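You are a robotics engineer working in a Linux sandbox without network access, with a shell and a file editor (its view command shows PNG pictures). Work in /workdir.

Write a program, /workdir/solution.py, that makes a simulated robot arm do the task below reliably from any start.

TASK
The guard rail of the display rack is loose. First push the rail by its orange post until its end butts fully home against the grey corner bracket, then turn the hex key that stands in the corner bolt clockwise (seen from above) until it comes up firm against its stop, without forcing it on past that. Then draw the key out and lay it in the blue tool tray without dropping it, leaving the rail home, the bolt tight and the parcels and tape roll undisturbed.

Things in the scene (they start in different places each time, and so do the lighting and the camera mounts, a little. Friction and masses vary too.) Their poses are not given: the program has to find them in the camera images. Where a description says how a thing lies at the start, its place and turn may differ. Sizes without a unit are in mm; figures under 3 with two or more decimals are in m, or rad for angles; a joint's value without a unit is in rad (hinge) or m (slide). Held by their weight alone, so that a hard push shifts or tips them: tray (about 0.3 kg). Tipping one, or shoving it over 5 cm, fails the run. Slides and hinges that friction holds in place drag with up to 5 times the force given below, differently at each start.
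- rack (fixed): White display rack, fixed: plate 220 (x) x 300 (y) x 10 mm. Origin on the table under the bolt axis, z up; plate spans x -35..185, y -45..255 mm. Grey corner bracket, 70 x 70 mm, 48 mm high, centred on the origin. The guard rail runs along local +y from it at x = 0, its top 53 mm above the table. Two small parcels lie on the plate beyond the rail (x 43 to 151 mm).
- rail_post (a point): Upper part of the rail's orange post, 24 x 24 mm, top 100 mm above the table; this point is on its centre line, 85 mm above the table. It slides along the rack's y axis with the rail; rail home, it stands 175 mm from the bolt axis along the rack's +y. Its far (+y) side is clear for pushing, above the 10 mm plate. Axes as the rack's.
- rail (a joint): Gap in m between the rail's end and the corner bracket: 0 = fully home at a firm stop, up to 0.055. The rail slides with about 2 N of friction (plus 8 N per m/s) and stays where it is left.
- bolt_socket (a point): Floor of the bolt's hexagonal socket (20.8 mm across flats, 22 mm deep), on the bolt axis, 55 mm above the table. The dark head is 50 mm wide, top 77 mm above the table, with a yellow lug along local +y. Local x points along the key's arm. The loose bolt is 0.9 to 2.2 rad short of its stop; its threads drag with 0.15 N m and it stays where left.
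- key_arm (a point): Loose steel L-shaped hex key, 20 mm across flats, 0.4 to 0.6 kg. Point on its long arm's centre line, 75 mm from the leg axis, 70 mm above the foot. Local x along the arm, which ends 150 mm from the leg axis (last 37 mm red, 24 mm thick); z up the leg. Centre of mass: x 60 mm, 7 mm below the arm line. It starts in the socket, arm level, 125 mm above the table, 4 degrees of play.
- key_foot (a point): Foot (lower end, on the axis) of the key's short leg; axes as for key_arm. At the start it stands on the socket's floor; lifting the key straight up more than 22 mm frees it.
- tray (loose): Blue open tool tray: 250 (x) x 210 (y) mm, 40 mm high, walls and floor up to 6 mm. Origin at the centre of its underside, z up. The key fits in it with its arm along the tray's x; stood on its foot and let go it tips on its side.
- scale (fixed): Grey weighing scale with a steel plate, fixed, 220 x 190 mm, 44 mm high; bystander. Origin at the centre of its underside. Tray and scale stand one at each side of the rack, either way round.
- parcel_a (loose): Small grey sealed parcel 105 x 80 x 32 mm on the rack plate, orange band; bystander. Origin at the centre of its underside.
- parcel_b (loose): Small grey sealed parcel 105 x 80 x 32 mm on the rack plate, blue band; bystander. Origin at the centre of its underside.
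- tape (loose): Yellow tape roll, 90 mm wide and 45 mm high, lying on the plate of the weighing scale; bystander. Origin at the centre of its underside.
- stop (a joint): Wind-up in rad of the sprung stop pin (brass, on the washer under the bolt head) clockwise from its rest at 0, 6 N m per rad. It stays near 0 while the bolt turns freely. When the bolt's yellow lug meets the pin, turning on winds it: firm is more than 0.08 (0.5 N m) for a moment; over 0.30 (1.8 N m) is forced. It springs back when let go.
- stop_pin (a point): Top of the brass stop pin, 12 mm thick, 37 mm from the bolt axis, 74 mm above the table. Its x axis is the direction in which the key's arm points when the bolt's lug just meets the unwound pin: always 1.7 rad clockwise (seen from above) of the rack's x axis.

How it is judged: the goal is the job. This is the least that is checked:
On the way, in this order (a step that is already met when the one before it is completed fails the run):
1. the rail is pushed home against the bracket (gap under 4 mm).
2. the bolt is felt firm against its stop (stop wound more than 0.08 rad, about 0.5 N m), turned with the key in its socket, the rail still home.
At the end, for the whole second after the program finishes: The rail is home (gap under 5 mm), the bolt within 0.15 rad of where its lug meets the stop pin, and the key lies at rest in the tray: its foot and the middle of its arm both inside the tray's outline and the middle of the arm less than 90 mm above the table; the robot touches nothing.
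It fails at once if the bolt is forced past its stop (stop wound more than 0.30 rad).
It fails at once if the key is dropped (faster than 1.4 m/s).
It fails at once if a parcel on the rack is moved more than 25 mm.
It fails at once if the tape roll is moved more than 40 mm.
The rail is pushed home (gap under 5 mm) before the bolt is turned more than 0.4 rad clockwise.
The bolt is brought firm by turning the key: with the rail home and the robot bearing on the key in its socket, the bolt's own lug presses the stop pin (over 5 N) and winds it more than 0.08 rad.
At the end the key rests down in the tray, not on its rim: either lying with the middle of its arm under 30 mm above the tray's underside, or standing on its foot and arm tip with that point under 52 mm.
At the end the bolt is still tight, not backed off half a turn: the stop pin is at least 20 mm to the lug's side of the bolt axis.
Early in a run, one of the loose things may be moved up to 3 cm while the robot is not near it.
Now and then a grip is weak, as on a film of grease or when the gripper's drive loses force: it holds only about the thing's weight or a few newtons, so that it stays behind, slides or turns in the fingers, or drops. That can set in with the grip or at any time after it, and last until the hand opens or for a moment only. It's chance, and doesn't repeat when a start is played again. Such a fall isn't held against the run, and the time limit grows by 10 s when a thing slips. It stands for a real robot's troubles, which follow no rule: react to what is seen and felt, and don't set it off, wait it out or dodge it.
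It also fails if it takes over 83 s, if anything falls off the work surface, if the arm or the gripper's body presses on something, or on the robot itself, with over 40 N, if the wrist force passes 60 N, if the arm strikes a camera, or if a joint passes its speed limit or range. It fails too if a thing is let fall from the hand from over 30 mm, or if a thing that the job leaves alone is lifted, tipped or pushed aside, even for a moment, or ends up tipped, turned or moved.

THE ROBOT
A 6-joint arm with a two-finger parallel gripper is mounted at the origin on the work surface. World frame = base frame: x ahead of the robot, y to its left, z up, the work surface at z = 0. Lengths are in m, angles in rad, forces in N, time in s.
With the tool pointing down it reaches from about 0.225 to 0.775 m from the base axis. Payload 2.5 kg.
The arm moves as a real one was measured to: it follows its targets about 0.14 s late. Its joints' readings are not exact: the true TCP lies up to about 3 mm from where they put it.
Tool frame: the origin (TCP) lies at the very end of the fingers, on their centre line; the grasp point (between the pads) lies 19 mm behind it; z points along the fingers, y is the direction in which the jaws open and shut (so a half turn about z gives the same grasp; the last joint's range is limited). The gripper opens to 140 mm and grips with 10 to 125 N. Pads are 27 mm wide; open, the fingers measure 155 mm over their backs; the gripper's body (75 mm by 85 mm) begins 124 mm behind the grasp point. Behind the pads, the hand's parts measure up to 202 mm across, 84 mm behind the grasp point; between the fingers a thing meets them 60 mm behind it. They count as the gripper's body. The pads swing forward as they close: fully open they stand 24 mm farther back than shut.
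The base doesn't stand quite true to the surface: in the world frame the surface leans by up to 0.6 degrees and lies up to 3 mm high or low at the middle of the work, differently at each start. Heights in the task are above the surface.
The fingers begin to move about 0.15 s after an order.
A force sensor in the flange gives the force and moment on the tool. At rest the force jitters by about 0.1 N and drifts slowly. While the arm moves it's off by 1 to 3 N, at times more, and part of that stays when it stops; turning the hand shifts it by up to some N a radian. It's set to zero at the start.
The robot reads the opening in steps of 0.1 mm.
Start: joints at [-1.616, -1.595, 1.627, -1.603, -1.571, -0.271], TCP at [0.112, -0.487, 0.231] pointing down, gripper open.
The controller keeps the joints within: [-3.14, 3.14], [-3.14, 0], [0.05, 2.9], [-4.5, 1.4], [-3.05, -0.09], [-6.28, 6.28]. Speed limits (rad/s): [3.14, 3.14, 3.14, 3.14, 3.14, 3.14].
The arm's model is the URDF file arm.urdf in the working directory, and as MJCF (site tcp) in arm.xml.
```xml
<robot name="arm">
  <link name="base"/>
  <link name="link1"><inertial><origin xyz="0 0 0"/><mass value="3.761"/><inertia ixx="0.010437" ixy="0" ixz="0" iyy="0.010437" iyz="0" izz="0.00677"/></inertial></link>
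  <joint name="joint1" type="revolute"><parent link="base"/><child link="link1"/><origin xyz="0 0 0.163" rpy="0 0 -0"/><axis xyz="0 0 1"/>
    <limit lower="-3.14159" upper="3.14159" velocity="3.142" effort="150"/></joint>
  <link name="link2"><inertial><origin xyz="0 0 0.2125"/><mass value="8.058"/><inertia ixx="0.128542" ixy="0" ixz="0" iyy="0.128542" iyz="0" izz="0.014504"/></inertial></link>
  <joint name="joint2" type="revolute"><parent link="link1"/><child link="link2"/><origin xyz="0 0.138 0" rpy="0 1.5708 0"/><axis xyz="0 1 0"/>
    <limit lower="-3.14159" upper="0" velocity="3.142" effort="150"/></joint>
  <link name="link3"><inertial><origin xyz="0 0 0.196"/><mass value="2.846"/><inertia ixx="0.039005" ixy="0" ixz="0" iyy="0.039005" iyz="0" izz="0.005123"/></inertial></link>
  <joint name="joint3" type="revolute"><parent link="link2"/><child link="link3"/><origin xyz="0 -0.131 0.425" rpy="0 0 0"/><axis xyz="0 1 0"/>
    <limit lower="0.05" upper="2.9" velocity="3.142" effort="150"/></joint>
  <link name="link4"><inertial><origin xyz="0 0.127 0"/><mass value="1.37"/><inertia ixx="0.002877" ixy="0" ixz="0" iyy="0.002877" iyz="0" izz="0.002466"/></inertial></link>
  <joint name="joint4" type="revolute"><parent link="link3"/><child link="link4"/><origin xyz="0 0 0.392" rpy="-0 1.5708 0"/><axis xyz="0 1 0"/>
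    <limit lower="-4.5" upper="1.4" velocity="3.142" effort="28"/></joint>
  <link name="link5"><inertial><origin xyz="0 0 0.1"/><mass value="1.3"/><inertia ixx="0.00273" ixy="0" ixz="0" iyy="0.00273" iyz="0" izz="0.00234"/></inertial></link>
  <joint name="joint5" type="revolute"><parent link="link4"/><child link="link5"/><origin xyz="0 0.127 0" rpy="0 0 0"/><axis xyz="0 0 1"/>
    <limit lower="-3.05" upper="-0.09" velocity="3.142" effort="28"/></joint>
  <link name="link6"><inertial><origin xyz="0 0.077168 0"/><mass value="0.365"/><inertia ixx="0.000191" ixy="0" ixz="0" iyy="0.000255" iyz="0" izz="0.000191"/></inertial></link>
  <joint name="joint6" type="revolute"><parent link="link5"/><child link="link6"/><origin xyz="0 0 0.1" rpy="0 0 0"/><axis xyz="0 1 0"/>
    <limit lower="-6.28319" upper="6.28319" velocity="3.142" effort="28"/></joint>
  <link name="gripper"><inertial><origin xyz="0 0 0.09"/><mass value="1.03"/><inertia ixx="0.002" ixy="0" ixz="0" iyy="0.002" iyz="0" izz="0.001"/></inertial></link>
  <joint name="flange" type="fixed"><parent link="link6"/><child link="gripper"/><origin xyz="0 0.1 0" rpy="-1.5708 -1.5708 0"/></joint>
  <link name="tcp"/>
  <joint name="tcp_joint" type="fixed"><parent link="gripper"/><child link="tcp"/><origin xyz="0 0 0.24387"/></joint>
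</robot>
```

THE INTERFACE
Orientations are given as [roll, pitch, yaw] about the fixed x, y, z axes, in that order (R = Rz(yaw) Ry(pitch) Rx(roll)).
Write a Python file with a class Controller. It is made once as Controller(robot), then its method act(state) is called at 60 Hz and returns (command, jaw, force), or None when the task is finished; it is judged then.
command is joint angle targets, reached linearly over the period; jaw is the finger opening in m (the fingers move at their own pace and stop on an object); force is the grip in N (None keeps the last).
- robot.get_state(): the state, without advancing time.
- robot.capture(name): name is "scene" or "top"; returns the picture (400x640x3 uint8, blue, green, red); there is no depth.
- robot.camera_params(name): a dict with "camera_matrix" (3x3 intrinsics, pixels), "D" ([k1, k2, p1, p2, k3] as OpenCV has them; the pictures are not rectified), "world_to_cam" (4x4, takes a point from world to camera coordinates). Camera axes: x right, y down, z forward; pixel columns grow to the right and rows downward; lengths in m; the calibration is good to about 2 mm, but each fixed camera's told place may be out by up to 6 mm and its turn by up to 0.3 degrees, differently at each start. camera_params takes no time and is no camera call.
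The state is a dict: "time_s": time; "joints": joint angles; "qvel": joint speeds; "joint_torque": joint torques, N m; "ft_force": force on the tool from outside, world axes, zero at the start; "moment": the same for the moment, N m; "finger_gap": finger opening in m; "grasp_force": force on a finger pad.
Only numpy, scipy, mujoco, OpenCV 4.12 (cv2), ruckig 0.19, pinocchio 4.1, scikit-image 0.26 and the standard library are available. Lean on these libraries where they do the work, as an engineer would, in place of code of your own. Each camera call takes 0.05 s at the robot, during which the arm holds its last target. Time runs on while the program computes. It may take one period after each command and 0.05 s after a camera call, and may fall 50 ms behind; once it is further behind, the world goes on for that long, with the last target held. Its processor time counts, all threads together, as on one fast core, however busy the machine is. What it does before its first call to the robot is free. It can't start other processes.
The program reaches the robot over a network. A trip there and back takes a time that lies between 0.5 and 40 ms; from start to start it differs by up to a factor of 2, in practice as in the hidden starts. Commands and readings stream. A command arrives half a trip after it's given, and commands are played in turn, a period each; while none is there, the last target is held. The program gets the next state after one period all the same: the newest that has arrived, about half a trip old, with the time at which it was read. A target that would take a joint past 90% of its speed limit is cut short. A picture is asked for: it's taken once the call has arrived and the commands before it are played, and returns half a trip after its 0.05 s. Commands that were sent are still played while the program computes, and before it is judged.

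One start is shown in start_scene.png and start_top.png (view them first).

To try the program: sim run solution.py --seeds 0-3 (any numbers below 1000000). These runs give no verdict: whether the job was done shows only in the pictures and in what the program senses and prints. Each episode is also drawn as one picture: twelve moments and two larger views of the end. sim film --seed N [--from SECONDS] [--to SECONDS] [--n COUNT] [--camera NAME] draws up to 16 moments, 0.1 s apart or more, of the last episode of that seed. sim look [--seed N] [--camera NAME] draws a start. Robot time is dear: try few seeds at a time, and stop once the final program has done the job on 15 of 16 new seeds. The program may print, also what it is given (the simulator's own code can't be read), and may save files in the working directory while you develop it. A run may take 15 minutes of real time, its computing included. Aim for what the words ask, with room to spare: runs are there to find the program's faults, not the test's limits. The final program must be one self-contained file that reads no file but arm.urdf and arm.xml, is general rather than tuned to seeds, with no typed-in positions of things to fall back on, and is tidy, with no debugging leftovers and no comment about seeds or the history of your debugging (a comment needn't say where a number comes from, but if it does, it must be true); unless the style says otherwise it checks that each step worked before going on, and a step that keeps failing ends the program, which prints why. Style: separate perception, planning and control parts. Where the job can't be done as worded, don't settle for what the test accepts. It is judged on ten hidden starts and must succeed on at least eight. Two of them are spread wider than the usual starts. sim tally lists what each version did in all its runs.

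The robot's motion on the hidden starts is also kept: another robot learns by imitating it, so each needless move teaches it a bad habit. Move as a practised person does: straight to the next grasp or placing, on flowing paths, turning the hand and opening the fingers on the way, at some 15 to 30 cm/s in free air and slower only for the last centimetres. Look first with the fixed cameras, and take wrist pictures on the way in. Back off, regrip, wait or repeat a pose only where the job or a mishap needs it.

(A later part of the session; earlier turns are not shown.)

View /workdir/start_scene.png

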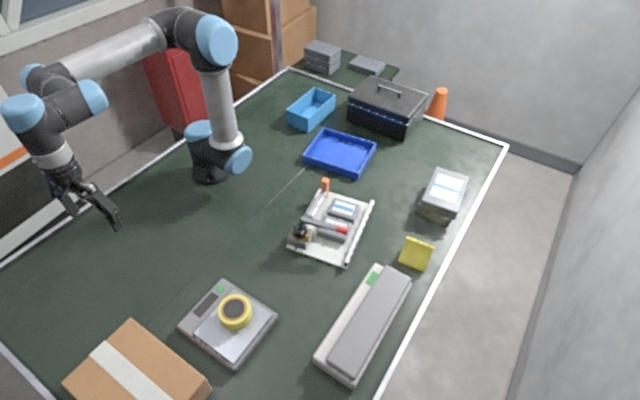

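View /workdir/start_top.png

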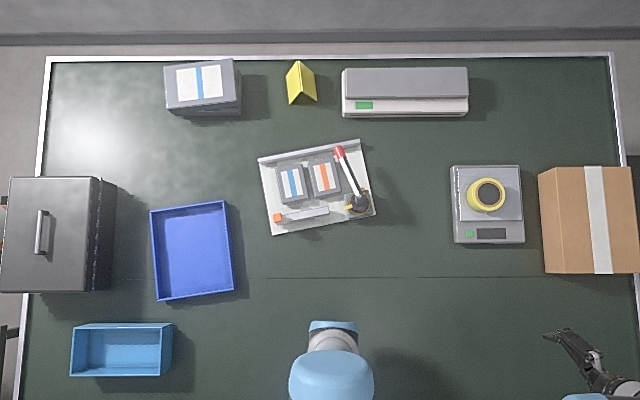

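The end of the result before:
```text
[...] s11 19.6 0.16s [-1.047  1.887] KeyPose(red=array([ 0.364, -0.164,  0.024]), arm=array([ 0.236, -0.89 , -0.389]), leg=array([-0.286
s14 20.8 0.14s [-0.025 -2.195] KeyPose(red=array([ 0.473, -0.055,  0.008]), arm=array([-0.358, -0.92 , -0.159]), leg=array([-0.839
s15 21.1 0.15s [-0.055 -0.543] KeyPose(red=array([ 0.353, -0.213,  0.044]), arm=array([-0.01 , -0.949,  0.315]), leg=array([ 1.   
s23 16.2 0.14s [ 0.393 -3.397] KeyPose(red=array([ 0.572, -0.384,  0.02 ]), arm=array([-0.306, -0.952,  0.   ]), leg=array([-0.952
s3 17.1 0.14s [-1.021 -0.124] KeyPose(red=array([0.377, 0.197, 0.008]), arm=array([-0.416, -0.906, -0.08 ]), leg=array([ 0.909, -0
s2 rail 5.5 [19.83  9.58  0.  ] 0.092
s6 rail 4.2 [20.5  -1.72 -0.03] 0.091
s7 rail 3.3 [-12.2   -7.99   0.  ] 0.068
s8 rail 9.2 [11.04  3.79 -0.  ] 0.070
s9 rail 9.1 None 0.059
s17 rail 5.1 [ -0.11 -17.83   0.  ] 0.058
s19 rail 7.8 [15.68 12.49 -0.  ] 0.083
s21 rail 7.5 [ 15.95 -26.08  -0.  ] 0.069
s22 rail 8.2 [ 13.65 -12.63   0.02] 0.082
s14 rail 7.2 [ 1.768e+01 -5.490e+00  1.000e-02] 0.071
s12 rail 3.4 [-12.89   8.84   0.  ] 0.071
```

```bash
cd /workdir; cp -r parts parts_dbg; sed -i '/print("DBG/d' parts/d_ctrl.py; cat parts/[abcd]_*.py > solution.py; python - <<'E'
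import re,ast
t=open('solution.py').read(); ast.parse(t)
for n in sorted(set(re.findall(r'[A-Za-z_][A-Za-z_0-9]*',t))):
    if len(re.findall(r'\b'+n+r'\b',t))==1 and (n.isupper() or re.search(r'(def|import|class) '+n+r'\b',t) or re.search(r'self\.'+n+r' =',t)): print('once:',n)
print([i+1 for i,l in enumerate(t.splitlines()) if len(l)>120], len(t.splitlines()))
E
sed -n 1,130p solution.py; cat parts/d_ctrl.py
```

```text
once: CC_STAT_AREA
once: CHAIN_APPROX_SIMPLE
once: COLOR_BGR2HSV
once: Controller
once: D
once: INTER_LINEAR
once: RETR_EXTERNAL
once: act
once: numpy
[] 1130
"""Push the guard rail home, tighten the corner bolt with its hex key and lay the key in the tray.

Perception  finds the rack, post, key and tray in the fixed cameras' pictures.
Planning    turns what was found into hand poses and smooth paths.
Control     follows the paths, yields to contact forces and checks each step.
"""
import os
from collections import deque
from dataclasses import dataclass

import cv2
import mujoco
import numpy as np
from scipy.interpolate import CubicHermiteSpline
from scipy.ndimage import center_of_mass, map_coordinates
from scipy.optimize import least_squares
from scipy.spatial.transform import Rotation

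cv2.setNumThreads(1)

# Sizes of the things, in m and rad.
PLATE_LOW, PLATE_HIGH = np.array([-0.035, -0.045]), np.array([0.185, 0.255])
PLATE_HEIGHT = 0.010
POST_HOME, POST_HALF, POST_TOP, POST_POINT = 0.175, 0.012, 0.100, 0.085
RAIL_TRAVEL = 0.055
STOP_ANGLE, STOP_STIFFNESS = -1.7, 6.0
SOCKET_DEPTH = 0.022
SOCKET_MIDDLE, KEY_HEIGHT = 0.066, 0.125
KEY_DROOP = 0.18                        # the arm's weight tilts the key in the socket's play
KEY_ARM, KEY_LEG, KEY_RADIUS = 0.150, 0.070, 0.010
KEY_RED, KEY_RED_RADIUS = 0.1315, 0.012  # middle of the red end, from the leg axis
KEY_BALANCE = 0.060                     # centre of mass, from the leg axis
TRAY_HALF, TRAY_HEIGHT, TRAY_FLOOR = np.array([0.125, 0.105]), 0.040, 0.006

UP = np.array([0.0, 0.0, 1.0])


class Failure(Exception):
    """A step that cannot be made to work; the text says why."""


def wrap(angle, period=2 * np.pi):
    return (angle + period / 2) % period - period / 2


def heading(angle):
    return np.array([np.cos(angle), np.sin(angle), 0.0])


def bearing(vector):
    return np.arctan2(vector[1], vector[0])


def level(vector):
    return np.array([vector[0], vector[1], 0.0])


def socketed(along, droop=KEY_DROOP):
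    """Radius and height of a point on the arm of the key in the socket."""
    rise = KEY_HEIGHT - SOCKET_MIDDLE
    c, s = np.cos(droop), np.sin(droop)
    return along * c + rise * s, SOCKET_MIDDLE + rise * c - along * s


@dataclass
class Frame:
    """An upright frame on the table."""
    x: float
    y: float
    yaw: float

    def world(self, local):
        c, s = np.cos(self.yaw), np.sin(self.yaw)
        return np.asarray(local) @ np.array([[c, s, 0], [-s, c, 0], [0, 0, 1]]) + [self.x, self.y, 0]

    def local(self, world):
        c, s = np.cos(self.yaw), np.sin(self.yaw)
        return (np.asarray(world) - [self.x, self.y, 0]) @ np.array([[c, -s, 0], [s, c, 0], [0, 0, 1]])


# ---------------------------------------------------------------------------------------------
# Perception
# ---------------------------------------------------------------------------------------------

ORANGE, BLUE = (6, 20), (107, 122)      # OpenCV hue ranges


def balanced(image):
    """Even out exposure and colour cast, by making the picture's lightest tenth a light grey."""
    pixels = image[::3, ::3].reshape(-1, 3)
    lightness = pixels.min(axis=1)
    white = np.median(pixels[lightness >= np.percentile(lightness, 90)], axis=0)
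    return cv2.transform(image, np.diag(np.clip(200 / (white + 1), 0.9, 3.0)))


class View:
    """One picture with its camera's geometry."""

    def __init__(self, robot, name):
        self.image = robot.capture(name)
        params = robot.camera_params(name)
        self.matrix = np.asarray(params["camera_matrix"], float)
        self.distortion = np.asarray(params["D"], float)
        pose = np.asarray(params["world_to_cam"], float)
        self.rotation, self.translation = pose[:3, :3], pose[:3, 3]
        self.centre = -self.rotation.T @ self.translation
        self.smooth = balanced(cv2.GaussianBlur(self.image, (3, 3), 0))
        self.hsv = cv2.cvtColor(self.smooth, cv2.COLOR_BGR2HSV)

    def project(self, points):
        local = np.asarray(points) @ self.rotation.T + self.translation
        xy = local[..., :2] / local[..., 2:]
        r2 = (xy ** 2).sum(-1, keepdims=True)
        k1, k2, _, _, k3 = self.distortion
        return xy * (1 + r2 * (k1 + r2 * (k2 + r2 * k3))) * np.diag(self.matrix)[:2] + self.matrix[:2, 2]

    def rays(self, pixels):
        pixels = np.asarray(pixels, float)
        xy = cv2.undistortPoints(pixels.reshape(-1, 1, 2), self.matrix, self.distortion)[:, 0]
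        return (np.c_[xy, np.ones(len(xy))] @ self.rotation).reshape(pixels.shape[:-1] + (3,))

    def at_height(self, pixels, z):
        rays = self.rays(pixels)
        return self.centre + rays * (z - self.centre[2]) / rays[..., 2:]

    def sample(self, channel, points):
        pixels = self.project(points)
        return map_coordinates(channel, [pixels[..., 1], pixels[..., 0]], order=1, mode="nearest")

    def mask(self, hues, saturation):
# ---------------------------------------------------------------------------------------------
# Control
#
# Steps are generators: each sets the hand's targets and yields once per period.
# ---------------------------------------------------------------------------------------------

ATTEMPTS, KEY_ATTEMPTS = 4, 9
TIME_LIMIT = 82.0
FIRM_GRIP, LIGHT_GRIP = 100.0, 15.0
PAD_STIFFNESS = 27000.0                 # N of grip per m that the pads are squeezed
GRIPPER_MOMENT = 1.03 * 9.81 * 0.19     # of its own weight about the wrist, when held level
YIELDING = 0.0008                       # m/s that the hand gives way per N
HOME_FORCE = 15.0                       # above the most that the rail can drag
SEATING_FORCE = 9.0                     # keeps the key down in its socket while it is turned
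TURNING_DROOP = 0.09                    # lifts the key's tip above the height of the tape roll
THREAD_DRAG = 0.15
FIRM_TORQUE = 0.12 * STOP_STIFFNESS     # on top of the threads' drag: past firm, far from forced
DRAW_FORCE, DRAW_SPEED = 26.0, 0.05
SET_DOWN_FORCE = 9.0


class Mishap(Exception):
    """A step went wrong in a way that another try may put right."""


class PoorGrip(Mishap):
    """The key is still in the socket, between the fingers, and should be gripped afresh."""


class Hand:
    """Targets and readings of the hand, and its basic moves."""

    def __init__(self, state):
        self.arm = Arm()
        self.joints = np.array(state["joints"], float)
        self.pose = self.arm.pose(self.joints)
        self.jaw, self.grip = state["finger_gap"], 40.0
        self.wrenches = deque(maxlen=12)
        self.zero = np.zeros(6)
        self.read(state)

    def read(self, state):
        self.time, self.gap, self.squeeze = state["time_s"], state["finger_gap"], state["grasp_force"]
        self.position, rotation = self.arm.forward(state["joints"])
        self.axis = rotation[:, 2]
        own_weight = GRIPPER_MOMENT * np.cross(self.axis, UP)
        self.wrenches.append(np.r_[state["ft_force"], state["moment"] - own_weight])
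        self.wrench = np.mean(list(self.wrenches)[-3:], axis=0) - self.zero

    def command(self):
        self.joints = self.arm.inverse(self.pose, self.joints)
        return self.joints, self.jaw, self.grip

    def tare(self):
        self.zero = np.mean(self.wrenches, axis=0)
        self.wrench = np.zeros(6)

    def load_at(self, point):
        """Force at a point below the wrist, and the torque about the vertical through it.

        The level part of the force is worked out from the moments, which drift far less.
        """
        lever = self.position + WRIST * self.axis - point
        lift, moment = self.wrench[2] * UP, self.wrench[3:]
        side = np.cross(UP, moment + np.cross(lever, lift)) / lever[2]
        return side + lift, moment[2] + np.cross(lever, side)[2]

    def is_empty(self):
        return self.gap < 0.009

    def holds_firmly(self):
        return not self.is_empty() and self.gap < 0.032 and self.squeeze > 0.5 * self.grip

    def wait(self, seconds):
        for _ in range(round(seconds / PERIOD)):
            yield

    def follow(self, path):
        for pose in path:
            self.pose = pose.copy()
            yield

    def move(self, *poses, **options):
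        yield from self.follow(plan_path([self.pose, *poses], **options))

    def open_fingers(self):
        self.jaw = OPEN_JAW
        deadline = self.time + 0.8
        while self.gap < OPEN_JAW - 0.012 and self.time < deadline:
            yield

    def touch_down(self, force, lowest, surfaces, creep):
        """Go down until something bears `force` or to the height `lowest`; returns whether it touched.

        The hand slows to `creep` near the heights in `surfaces`.
        """
        while self.wrench[2] < force:
            if self.pose[2] <= lowest:
                return False
            near = any(abs(self.pose[2] - height) < 0.008 for height in surfaces)
            easing = np.clip(1.2 - self.wrench[2] / force, 0.3, 1.0)
            self.pose[2] -= (creep if near else FEELING_SPEED) * easing * PERIOD
            yield
        return True


def drag_trend(samples):
    """From (angle short of the stop, torque) samples: the torque read at the stop and its drift per rad turned."""
    short, torque = np.array(samples).T
    drift = np.clip(-np.polyfit(short, torque, 1)[0], -0.15, 0.35) if np.ptp(short) > 0.3 else 0.0
    return np.median((torque + drift * short)[-20:]), drift


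class Job:
    """The steps of the task, in order, each with its check and its recovery."""

    def __init__(self, robot, hand):
        self.robot, self.hand = robot, hand
        self.rack = self.tray = self.finder = None
        self.rail_gap = None
        self.scene_error = None                 # of the tray as the scene camera places it
        self.centre = None                      # foot of the bolt axis, corrected by touch
        self.angle = self.stop = None           # of the key's arm: now, and at the stop
        self.droop = KEY_DROOP                  # of the key's arm
        self.along = KEY_BALANCE                # of the fingers on it
        self.drag = THREAD_DRAG                 # of the bolt's threads, as last felt
        self.felt_drag = self.felt_firm = self.key_strayed = False

    def run(self):
        self.survey()
        yield from self.push_rail()
        yield from self.handle_key()
        if self.key_strayed:
            yield from self.recheck_rail()

    # ----- looking

    def look(self, camera):
        return View(self.robot, camera)

    def survey(self):
        for _ in range(ATTEMPTS):
            top = self.look("top")
            self.rack, self.tray = find_rack(top), find_tray(top)
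            if self.rack is None or self.tray is None:
                continue
            self.rail_gap, angle = find_rail_gap(top, self.rack), find_key_angle(top, self.rack)
            if self.rail_gap is None or angle is None:
                continue
            self.centre = self.rack.world([0, 0, 0])
            self.stop = self.rack.yaw + STOP_ANGLE
            self.angle = nearest(angle, self.stop + np.pi / 2)
            radius, height = socketed(KEY_RED)
            red = self.centre + radius * heading(angle) + height * UP
            scene = self.look("scene")
            self.finder = KeyFinder(top, scene, red)
            in_scene = fit_tray(scene, self.tray) or self.tray
            self.scene_error = np.array([in_scene.x - self.tray.x, in_scene.y - self.tray.y])
            return
        raise Failure("the rack, its post, the key and the tray were not all found in the pictures")

    def update_tray(self, top):
        """The tray is loose and may have been moved since it was first seen."""
        tray = fit_tray(top, self.tray)
        if tray is None:
            dx, dy = self.scene_error
            tray = fit_tray(self.look("scene"), Frame(self.tray.x + dx, self.tray.y + dy, self.tray.yaw))
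            tray = tray and Frame(tray.x - dx, tray.y - dy, tray.yaw)
        self.tray = tray or self.tray

    def clear_view(self, place, other_side=False):
        hand = self.hand
        via = lifted(hand.pose, max(hand.pose[2], TRAVEL_HEIGHT))
        if other_side:
            via = pose_at(0.42 * heading(bearing(place)) + hand.pose[2] * UP, hand.pose[3])
        yield from hand.move(via, out_of_view(place, hand.pose[3], other_side), rounding=[0.03])
        yield from hand.wait(0.15)

    # ----- the rail

    def push_rail(self):
        for _ in range(ATTEMPTS):
            try:
                return (yield from self.push_post())
            except Mishap as mishap:
                print("Rail:", mishap)
            yield from self.hand.move(self.leave_post()[0])
            yield from self.clear_view(self.hand.pose)
            self.rail_gap = find_rail_gap(self.look("top"), self.rack) or self.rail_gap
        raise Failure("the rail could not be pushed home")

    def push_post(self):
        hand, rack, gap = self.hand, self.rack, self.rail_gap
        back, home = heading(rack.yaw + np.pi / 2), push_pose(rack, 0.0)[:3]
        speed = 0.06
        hand.jaw = 0.0
        yield from hand.move(push_pose(rack, gap + 0.030, TRAVEL_HEIGHT), push_pose(rack, gap + 0.030),
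                             push_pose(rack, gap + 0.014), rounding=[0.08, 0.03], end_speed=speed)
        hand.tare()
        offset = None                           # of the post as touched from the post as seen
        while True:
            force = hand.load_at(hand.position + 0.02 * UP)[0] @ back
            reached, ordered = (hand.position - home) @ back, (hand.pose[:3] - home) @ back
            if offset is None and force > 1.2 and reached < gap + 0.016:
                offset = reached + 0.002 - gap
            if ordered < -0.028:
                raise Mishap("no firm stop was felt")
            near_home = ordered < (0.015 if offset is None else offset + 0.005)
            if force > (HOME_FORCE if near_home else 1.4 * HOME_FORCE):
                break
            speed = max(0.016 if near_home else 0.06, speed - ACCELERATION * PERIOD)
            hand.pose[:3] -= back * speed * PERIOD
            yield
        if offset is None or reached > offset + 0.004:
            raise Mishap("it stopped short of the bracket")
        self.centre = rack.world([0, reached + 0.003, 0])

    def leave_post(self):
        """Poses that take the fingers off the post and then up."""
        clear = shifted(self.hand.pose, 0.014 * heading(self.rack.yaw + np.pi / 2))
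        return [clear, lifted(clear, TRAVEL_HEIGHT)]

    # ----- the bolt

    def handle_key(self):
        """Tighten the bolt and stow the key, taking up the work again wherever a mishap leaves the key."""
        step, regrips, pickups = self.turn_and_stow(self.leave_post()), 0, 0
        for _ in range(KEY_ATTEMPTS):
            try:
                return (yield from step)
            except Mishap as mishap:
                print("Key:", mishap)
                regrips = regrips + 1 if isinstance(mishap, PoorGrip) else 0
            yield from self.hand.open_fingers()
            if 0 < regrips < 3:
                self.angle = max(self.angle, self.stop - 0.1)
                step = self.turn_and_stow()
                continue
            if regrips == 0 and self.left_in_socket():
                step = self.turn_and_stow()
                continue
            key, regrips = (yield from self.search_key()), 0
            if stands_in_socket(key, self.rack):
                self.angle = nearest(bearing(key.red - self.rack.world([0, 0, 0])), self.stop + np.pi / 2)
                step = self.turn_and_stow()
            elif not self.felt_firm:
                raise Failure("the key fell out of the bolt before it was tight")
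            elif rests_in_tray(key, self.tray):
                return
            else:
                step, pickups = self.pick_up(key, 2 * (pickups // 2)), pickups + 1
        raise Failure("the key could not be laid in the tray" if self.felt_firm
                      else "the bolt could not be turned firm")

    def turn_and_stow(self, via=()):
        yield from self.reach_key(via)
        yield from self.grip_key()
        yield from self.turn_key()
        yield from self.ease_off()
        self.update_tray(self.look("top"))
        yield from self.draw_key()
        laying = leaning_laying(self.tray, self.angle, self.along)
        yield from self.lay_key(laying, self.hand.pose[2] + 0.055, DRAW_SPEED)

    def reach_key(self, via):
        """Come down over the key as it hangs in the socket, opening the fingers on the way."""
        hand = self.hand
        self.centre, self.droop, self.along = level(self.centre), KEY_DROOP, KEY_BALANCE
        grasp = socket_grasp(self.centre, self.angle, self.droop, self.along)
        above = lifted(grasp, TRAVEL_HEIGHT if via else min(hand.pose[2], TRAVEL_HEIGHT))
        rounding = [0.007, 0.06, 0.04] if via else [0.04]
        for _ in hand.move(*via, above, grasp, rounding=rounding, last=(0.015, 0.10)):
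            if hand.pose[2] > POST_TOP + 0.01:
                hand.jaw = OPEN_JAW
            yield

    def socket_load(self):
        return self.hand.load_at(self.centre + SOCKET_MIDDLE * UP)

    def comply(self, droop, rise=None):
        """One period on the key, giving way sideways; it is pressed into the socket unless a `rise` is given."""
        velocity = np.clip(YIELDING * (self.socket_load()[0] - SEATING_FORCE * UP), -0.03, 0.03)
        if rise is not None:
            velocity[2] = rise
        self.centre = self.centre + velocity * PERIOD
        self.droop += np.clip(6 * (droop - self.droop), -0.25, 0.25) * PERIOD
        self.hand.pose = socket_grasp(self.centre, self.angle, self.droop, self.along)
        yield

    def learn_radius(self):
        """A lasting force along the turn means that the fingers are not where they were thought to be on the arm."""
        change = -1.2 * YIELDING * self.socket_load()[0] @ heading(self.angle + np.pi / 2) * PERIOD
        self.along += change
        self.centre = self.centre - change * heading(self.angle)

    def grip_key(self):
        hand = self.hand
        hand.jaw, hand.grip = 0.0, LIGHT_GRIP
        yield from hand.wait(0.25)
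        self.drag += hand.zero[5]
        hand.tare()
        self.drag -= hand.zero[5]               # it was felt against the previous zero
        deadline = hand.time + 1.0
        while not (hand.grip == FIRM_GRIP and hand.holds_firmly()):
            if hand.is_empty():
                raise Mishap("the fingers closed on nothing")
            if hand.time > deadline:
                raise PoorGrip("the fingers did not get a firm hold")
            if hand.gap < 0.032 and hand.squeeze > 0.5 * LIGHT_GRIP:
                hand.grip = min(FIRM_GRIP, hand.grip + 250 * PERIOD)
            yield from self.comply(KEY_DROOP, rise=0.0)

    def check_grip(self):
        if not self.hand.holds_firmly():
            raise PoorGrip("the grip gave way")
        if self.centre[2] < -0.0045:
            raise PoorGrip("the fingers slid on it")

    def turn_key(self):
        """Turn until the stop is felt firm; if it has been before, only until the bolt is snug again."""
        target, furthest = (FIRM_TORQUE / 3, -0.33) if self.felt_firm else (FIRM_TORQUE, -0.56)
        first, speed = self.angle - self.stop, 0.0
        free_running, drift = [], 0.0
        if not self.felt_drag:
            self.drag = THREAD_DRAG
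        while True:
            self.check_grip()
            short, torque = self.angle - self.stop, self.socket_load()[1]
            if -0.05 < short < min(0.6, first - 0.3):
                free_running.append((short, torque))
                self.drag, drift = drag_trend(free_running)
                self.felt_drag = True
            missing = target + self.drag + drift * max(-short, 0.0) - torque
            if (missing < 0 and short < 0) or short < furthest:
                break
            if short > 0 and torque > 2 * FIRM_TORQUE:
                raise PoorGrip("it bound before the stop")
            if short > 0 and speed > 0.4:
                self.learn_radius()
            wanted = min(1.0, 0.5 + 2.0 * short) if short > 0 else min(0.5, 0.18 + missing)
            speed = min(wanted, speed + 2.5 * PERIOD)
            self.angle -= speed * PERIOD
            yield from self.comply(TURNING_DROOP)
        self.felt_firm = self.felt_firm or missing < 0.1
        if not self.felt_firm:
            yield from self.ease_off()
            raise PoorGrip("it turned past the stop without coming firm")

    def wound_up(self):
        """Torque still on the key. Turning back once it is gone would let a wedged key undo the bolt."""
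        left = self.socket_load()[1] - (self.drag - 0.75 * THREAD_DRAG)
        return max(left, 0.0) if self.angle < self.stop else 0.0

    def ease_off(self):
        speed = 0.0
        while (left := self.wound_up()) > 0:
            speed = min(0.55, 0.25 + left, speed + 3.0 * PERIOD)
            self.angle += speed * PERIOD
            yield from self.comply(TURNING_DROOP)
        self.check_grip()

    # ----- the key

    def draw_key(self):
        """Lift the key out with a limited pull, rocking it if it clings; put it back if the grip is poor."""
        hand = self.hand
        start, gap, speed, rocked = hand.time, hand.gap, 0.0, 0.0
        while self.centre[2] < SOCKET_DEPTH + 0.008:
            if hand.is_empty():
                raise Mishap("it slipped from the fingers at the socket")
            slipping = not hand.holds_firmly() or hand.gap < gap - 0.001
            if slipping or hand.time > start + 5.0:
                while self.centre[2] > 0 and hand.wrench[2] < SEATING_FORCE:
                    yield from self.comply(TURNING_DROOP, rise=-0.025)
                raise PoorGrip("it began to slip while being drawn" if slipping else "it is stuck in the socket")
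            pull = -hand.wrench[2]
            speed = min(DRAW_SPEED * np.clip((DRAW_FORCE - pull) / 14.0, -0.2, 1.0), speed + 0.15 * PERIOD)
            rocked += PERIOD * (pull > DRAW_FORCE / 2)
            self.angle += min(1.5 * self.wound_up(), 0.4) * PERIOD * (pull > DRAW_FORCE / 2)
            yield from self.comply(-0.08 * np.sin(5.0 * rocked), rise=speed)

    def lay_key(self, laying, height, speed):
        hand = self.hand
        path = carry_path(hand.pose, laying, height, self.rack, speed)
        for i, _ in enumerate(hand.follow(path)):
            if hand.is_empty():
                yield from hand.follow(braking(path[i:]))
                raise Mishap("it slipped from the fingers on the way")
            yield
        supported = yield from self.set_down(laying)
        yield from self.release(laying)
        if not (supported and self.finder.red_near(self.look("scene"), laying.red)):
            raise Mishap("it is not clear that it lies in the tray")

    def set_down(self, laying):
        """Lower the key until the tray bears it; returns whether that happened at the right height."""
        hand = self.hand
        lowest, highest = laying.pose[2] - 0.016, laying.pose[2] + 0.010
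        surfaces = [laying.pose[2], lowest + 0.002]
        hand.tare()
        touched = yield from hand.touch_down(SET_DOWN_FORCE, lowest, surfaces, laying.creep)
        if touched and hand.position[2] > highest:
            # One end touched early: ease the grip so that the key can swivel and settle.
            hand.jaw = hand.gap + max(hand.squeeze - LIGHT_GRIP, 0.0) / PAD_STIFFNESS
            yield from hand.wait(0.3)
            touched = yield from hand.touch_down(1.6 * SET_DOWN_FORCE, lowest, surfaces, laying.creep)
        return touched and hand.position[2] < highest + GRASP_DEPTH / 2

    def release(self, laying):
        """Open slowly, so that a leaning key sinks onto its side along the lower finger, and withdraw."""
        hand = self.hand
        start, gap = hand.pose.copy(), hand.gap
        rise = 0.0
        for share in ease(1.0 if laying.lean.any() else 0.4):
            hand.jaw = gap + share * (OPEN_JAW - gap)
            rise += 0.002 * max(hand.wrench[2] - SET_DOWN_FORCE, 0.0) * PERIOD
            hand.pose = shifted(start, 0.026 * share ** 2 * laying.lean + rise * UP)
            yield
        yield from hand.wait(0.12)
        clear = shifted(hand.pose, 0.03 * attitude(hand.pose)[:, 2])
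        yield from hand.move(clear, lifted(clear, 0.15), rounding=[0.02])

    # ----- after a slip

    def left_in_socket(self):
        """Whether the key still stands in the bolt under the hand; if so its angle is updated."""
        if np.linalg.norm(level(self.hand.pose[:3] - self.centre)) > 0.15:
            return False
        angle = find_key_angle(self.look("scene"), self.rack, self.finder.scene_shift)
        if angle is None or abs(wrap(angle - self.stop)) > 0.45:
            return False
        self.angle = nearest(angle, self.stop)
        return True

    def search_key(self):
        place, self.key_strayed = self.hand.pose[:3].copy(), True
        for other_side in (False, True):
            yield from self.clear_view(place, other_side)
            top = self.look("top")
            key = self.finder.find(top, self.look("scene"))
            if key is not None:
                self.update_tray(top)
                return key
        raise Failure("the key slipped away and cannot be seen")

    def pick_up(self, key, skip):
        """Take the key from where it is and lay it in the tray."""
        hand = self.hand
        grasp, surfaces, laying = plan_pickup(key, self.rack, self.tray, hand.pose[3], skip)
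        cautious = max(grasp[2] + GRASP_DEPTH, *surfaces) + 0.020
        yield from hand.move(lifted(grasp, max(TRAVEL_HEIGHT, cautious + 0.05)), lifted(grasp, cautious),
                             rounding=[0.04], end_speed=FEELING_SPEED, last=(0.005, FEELING_SPEED))
        hand.tare()
        if (yield from hand.touch_down(3.0, grasp[2], surfaces, FINGER_CREEP)):
            yield from hand.move(lifted(hand.pose, hand.position[2] + 0.0035))
        hand.jaw, hand.grip = 0.0, LIGHT_GRIP
        for tick in range(round(1.1 / PERIOD)):
            if tick * PERIOD > 0.6:
                hand.grip = min(FIRM_GRIP, hand.grip + 250 * PERIOD)
            force = hand.load_at(hand.position)[0]
            hand.pose[:3] += YIELDING * (level(force) + max(force[2] - 3, 0.0) * UP) * PERIOD
            yield
        if not hand.holds_firmly():
            raise Mishap("the fingers did not get a firm hold of it")
        yield from self.lay_key(laying, max(TRAVEL_HEIGHT, hand.pose[2] + 0.07), 0.0)

    def recheck_rail(self):
        """A falling key may have knocked the rail."""
        gap = find_rail_gap(self.look("top"), self.rack)
        if gap is not None and gap > 0.006:
            self.rail_gap = gap
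            yield from self.hand.move(lifted(self.hand.pose, TRAVEL_HEIGHT))
            yield from self.push_rail()
            yield from self.hand.move(*self.leave_post(), rounding=[0.007])


class Controller:
    def __init__(self, robot):
        self.hand = Hand(robot.get_state())
        self.steps = Job(robot, self.hand).run()

    def act(self, state):
        self.hand.read(state)
        try:
            if self.hand.time > TIME_LIMIT:
                raise Failure("time ran out")
            next(self.steps)
        except StopIteration:
            print("Done: rail home, bolt firm, key in the tray.")
            return None
        except Failure as failure:
            print("Stopped:", failure)
            return None
        return self.hand.command()
```

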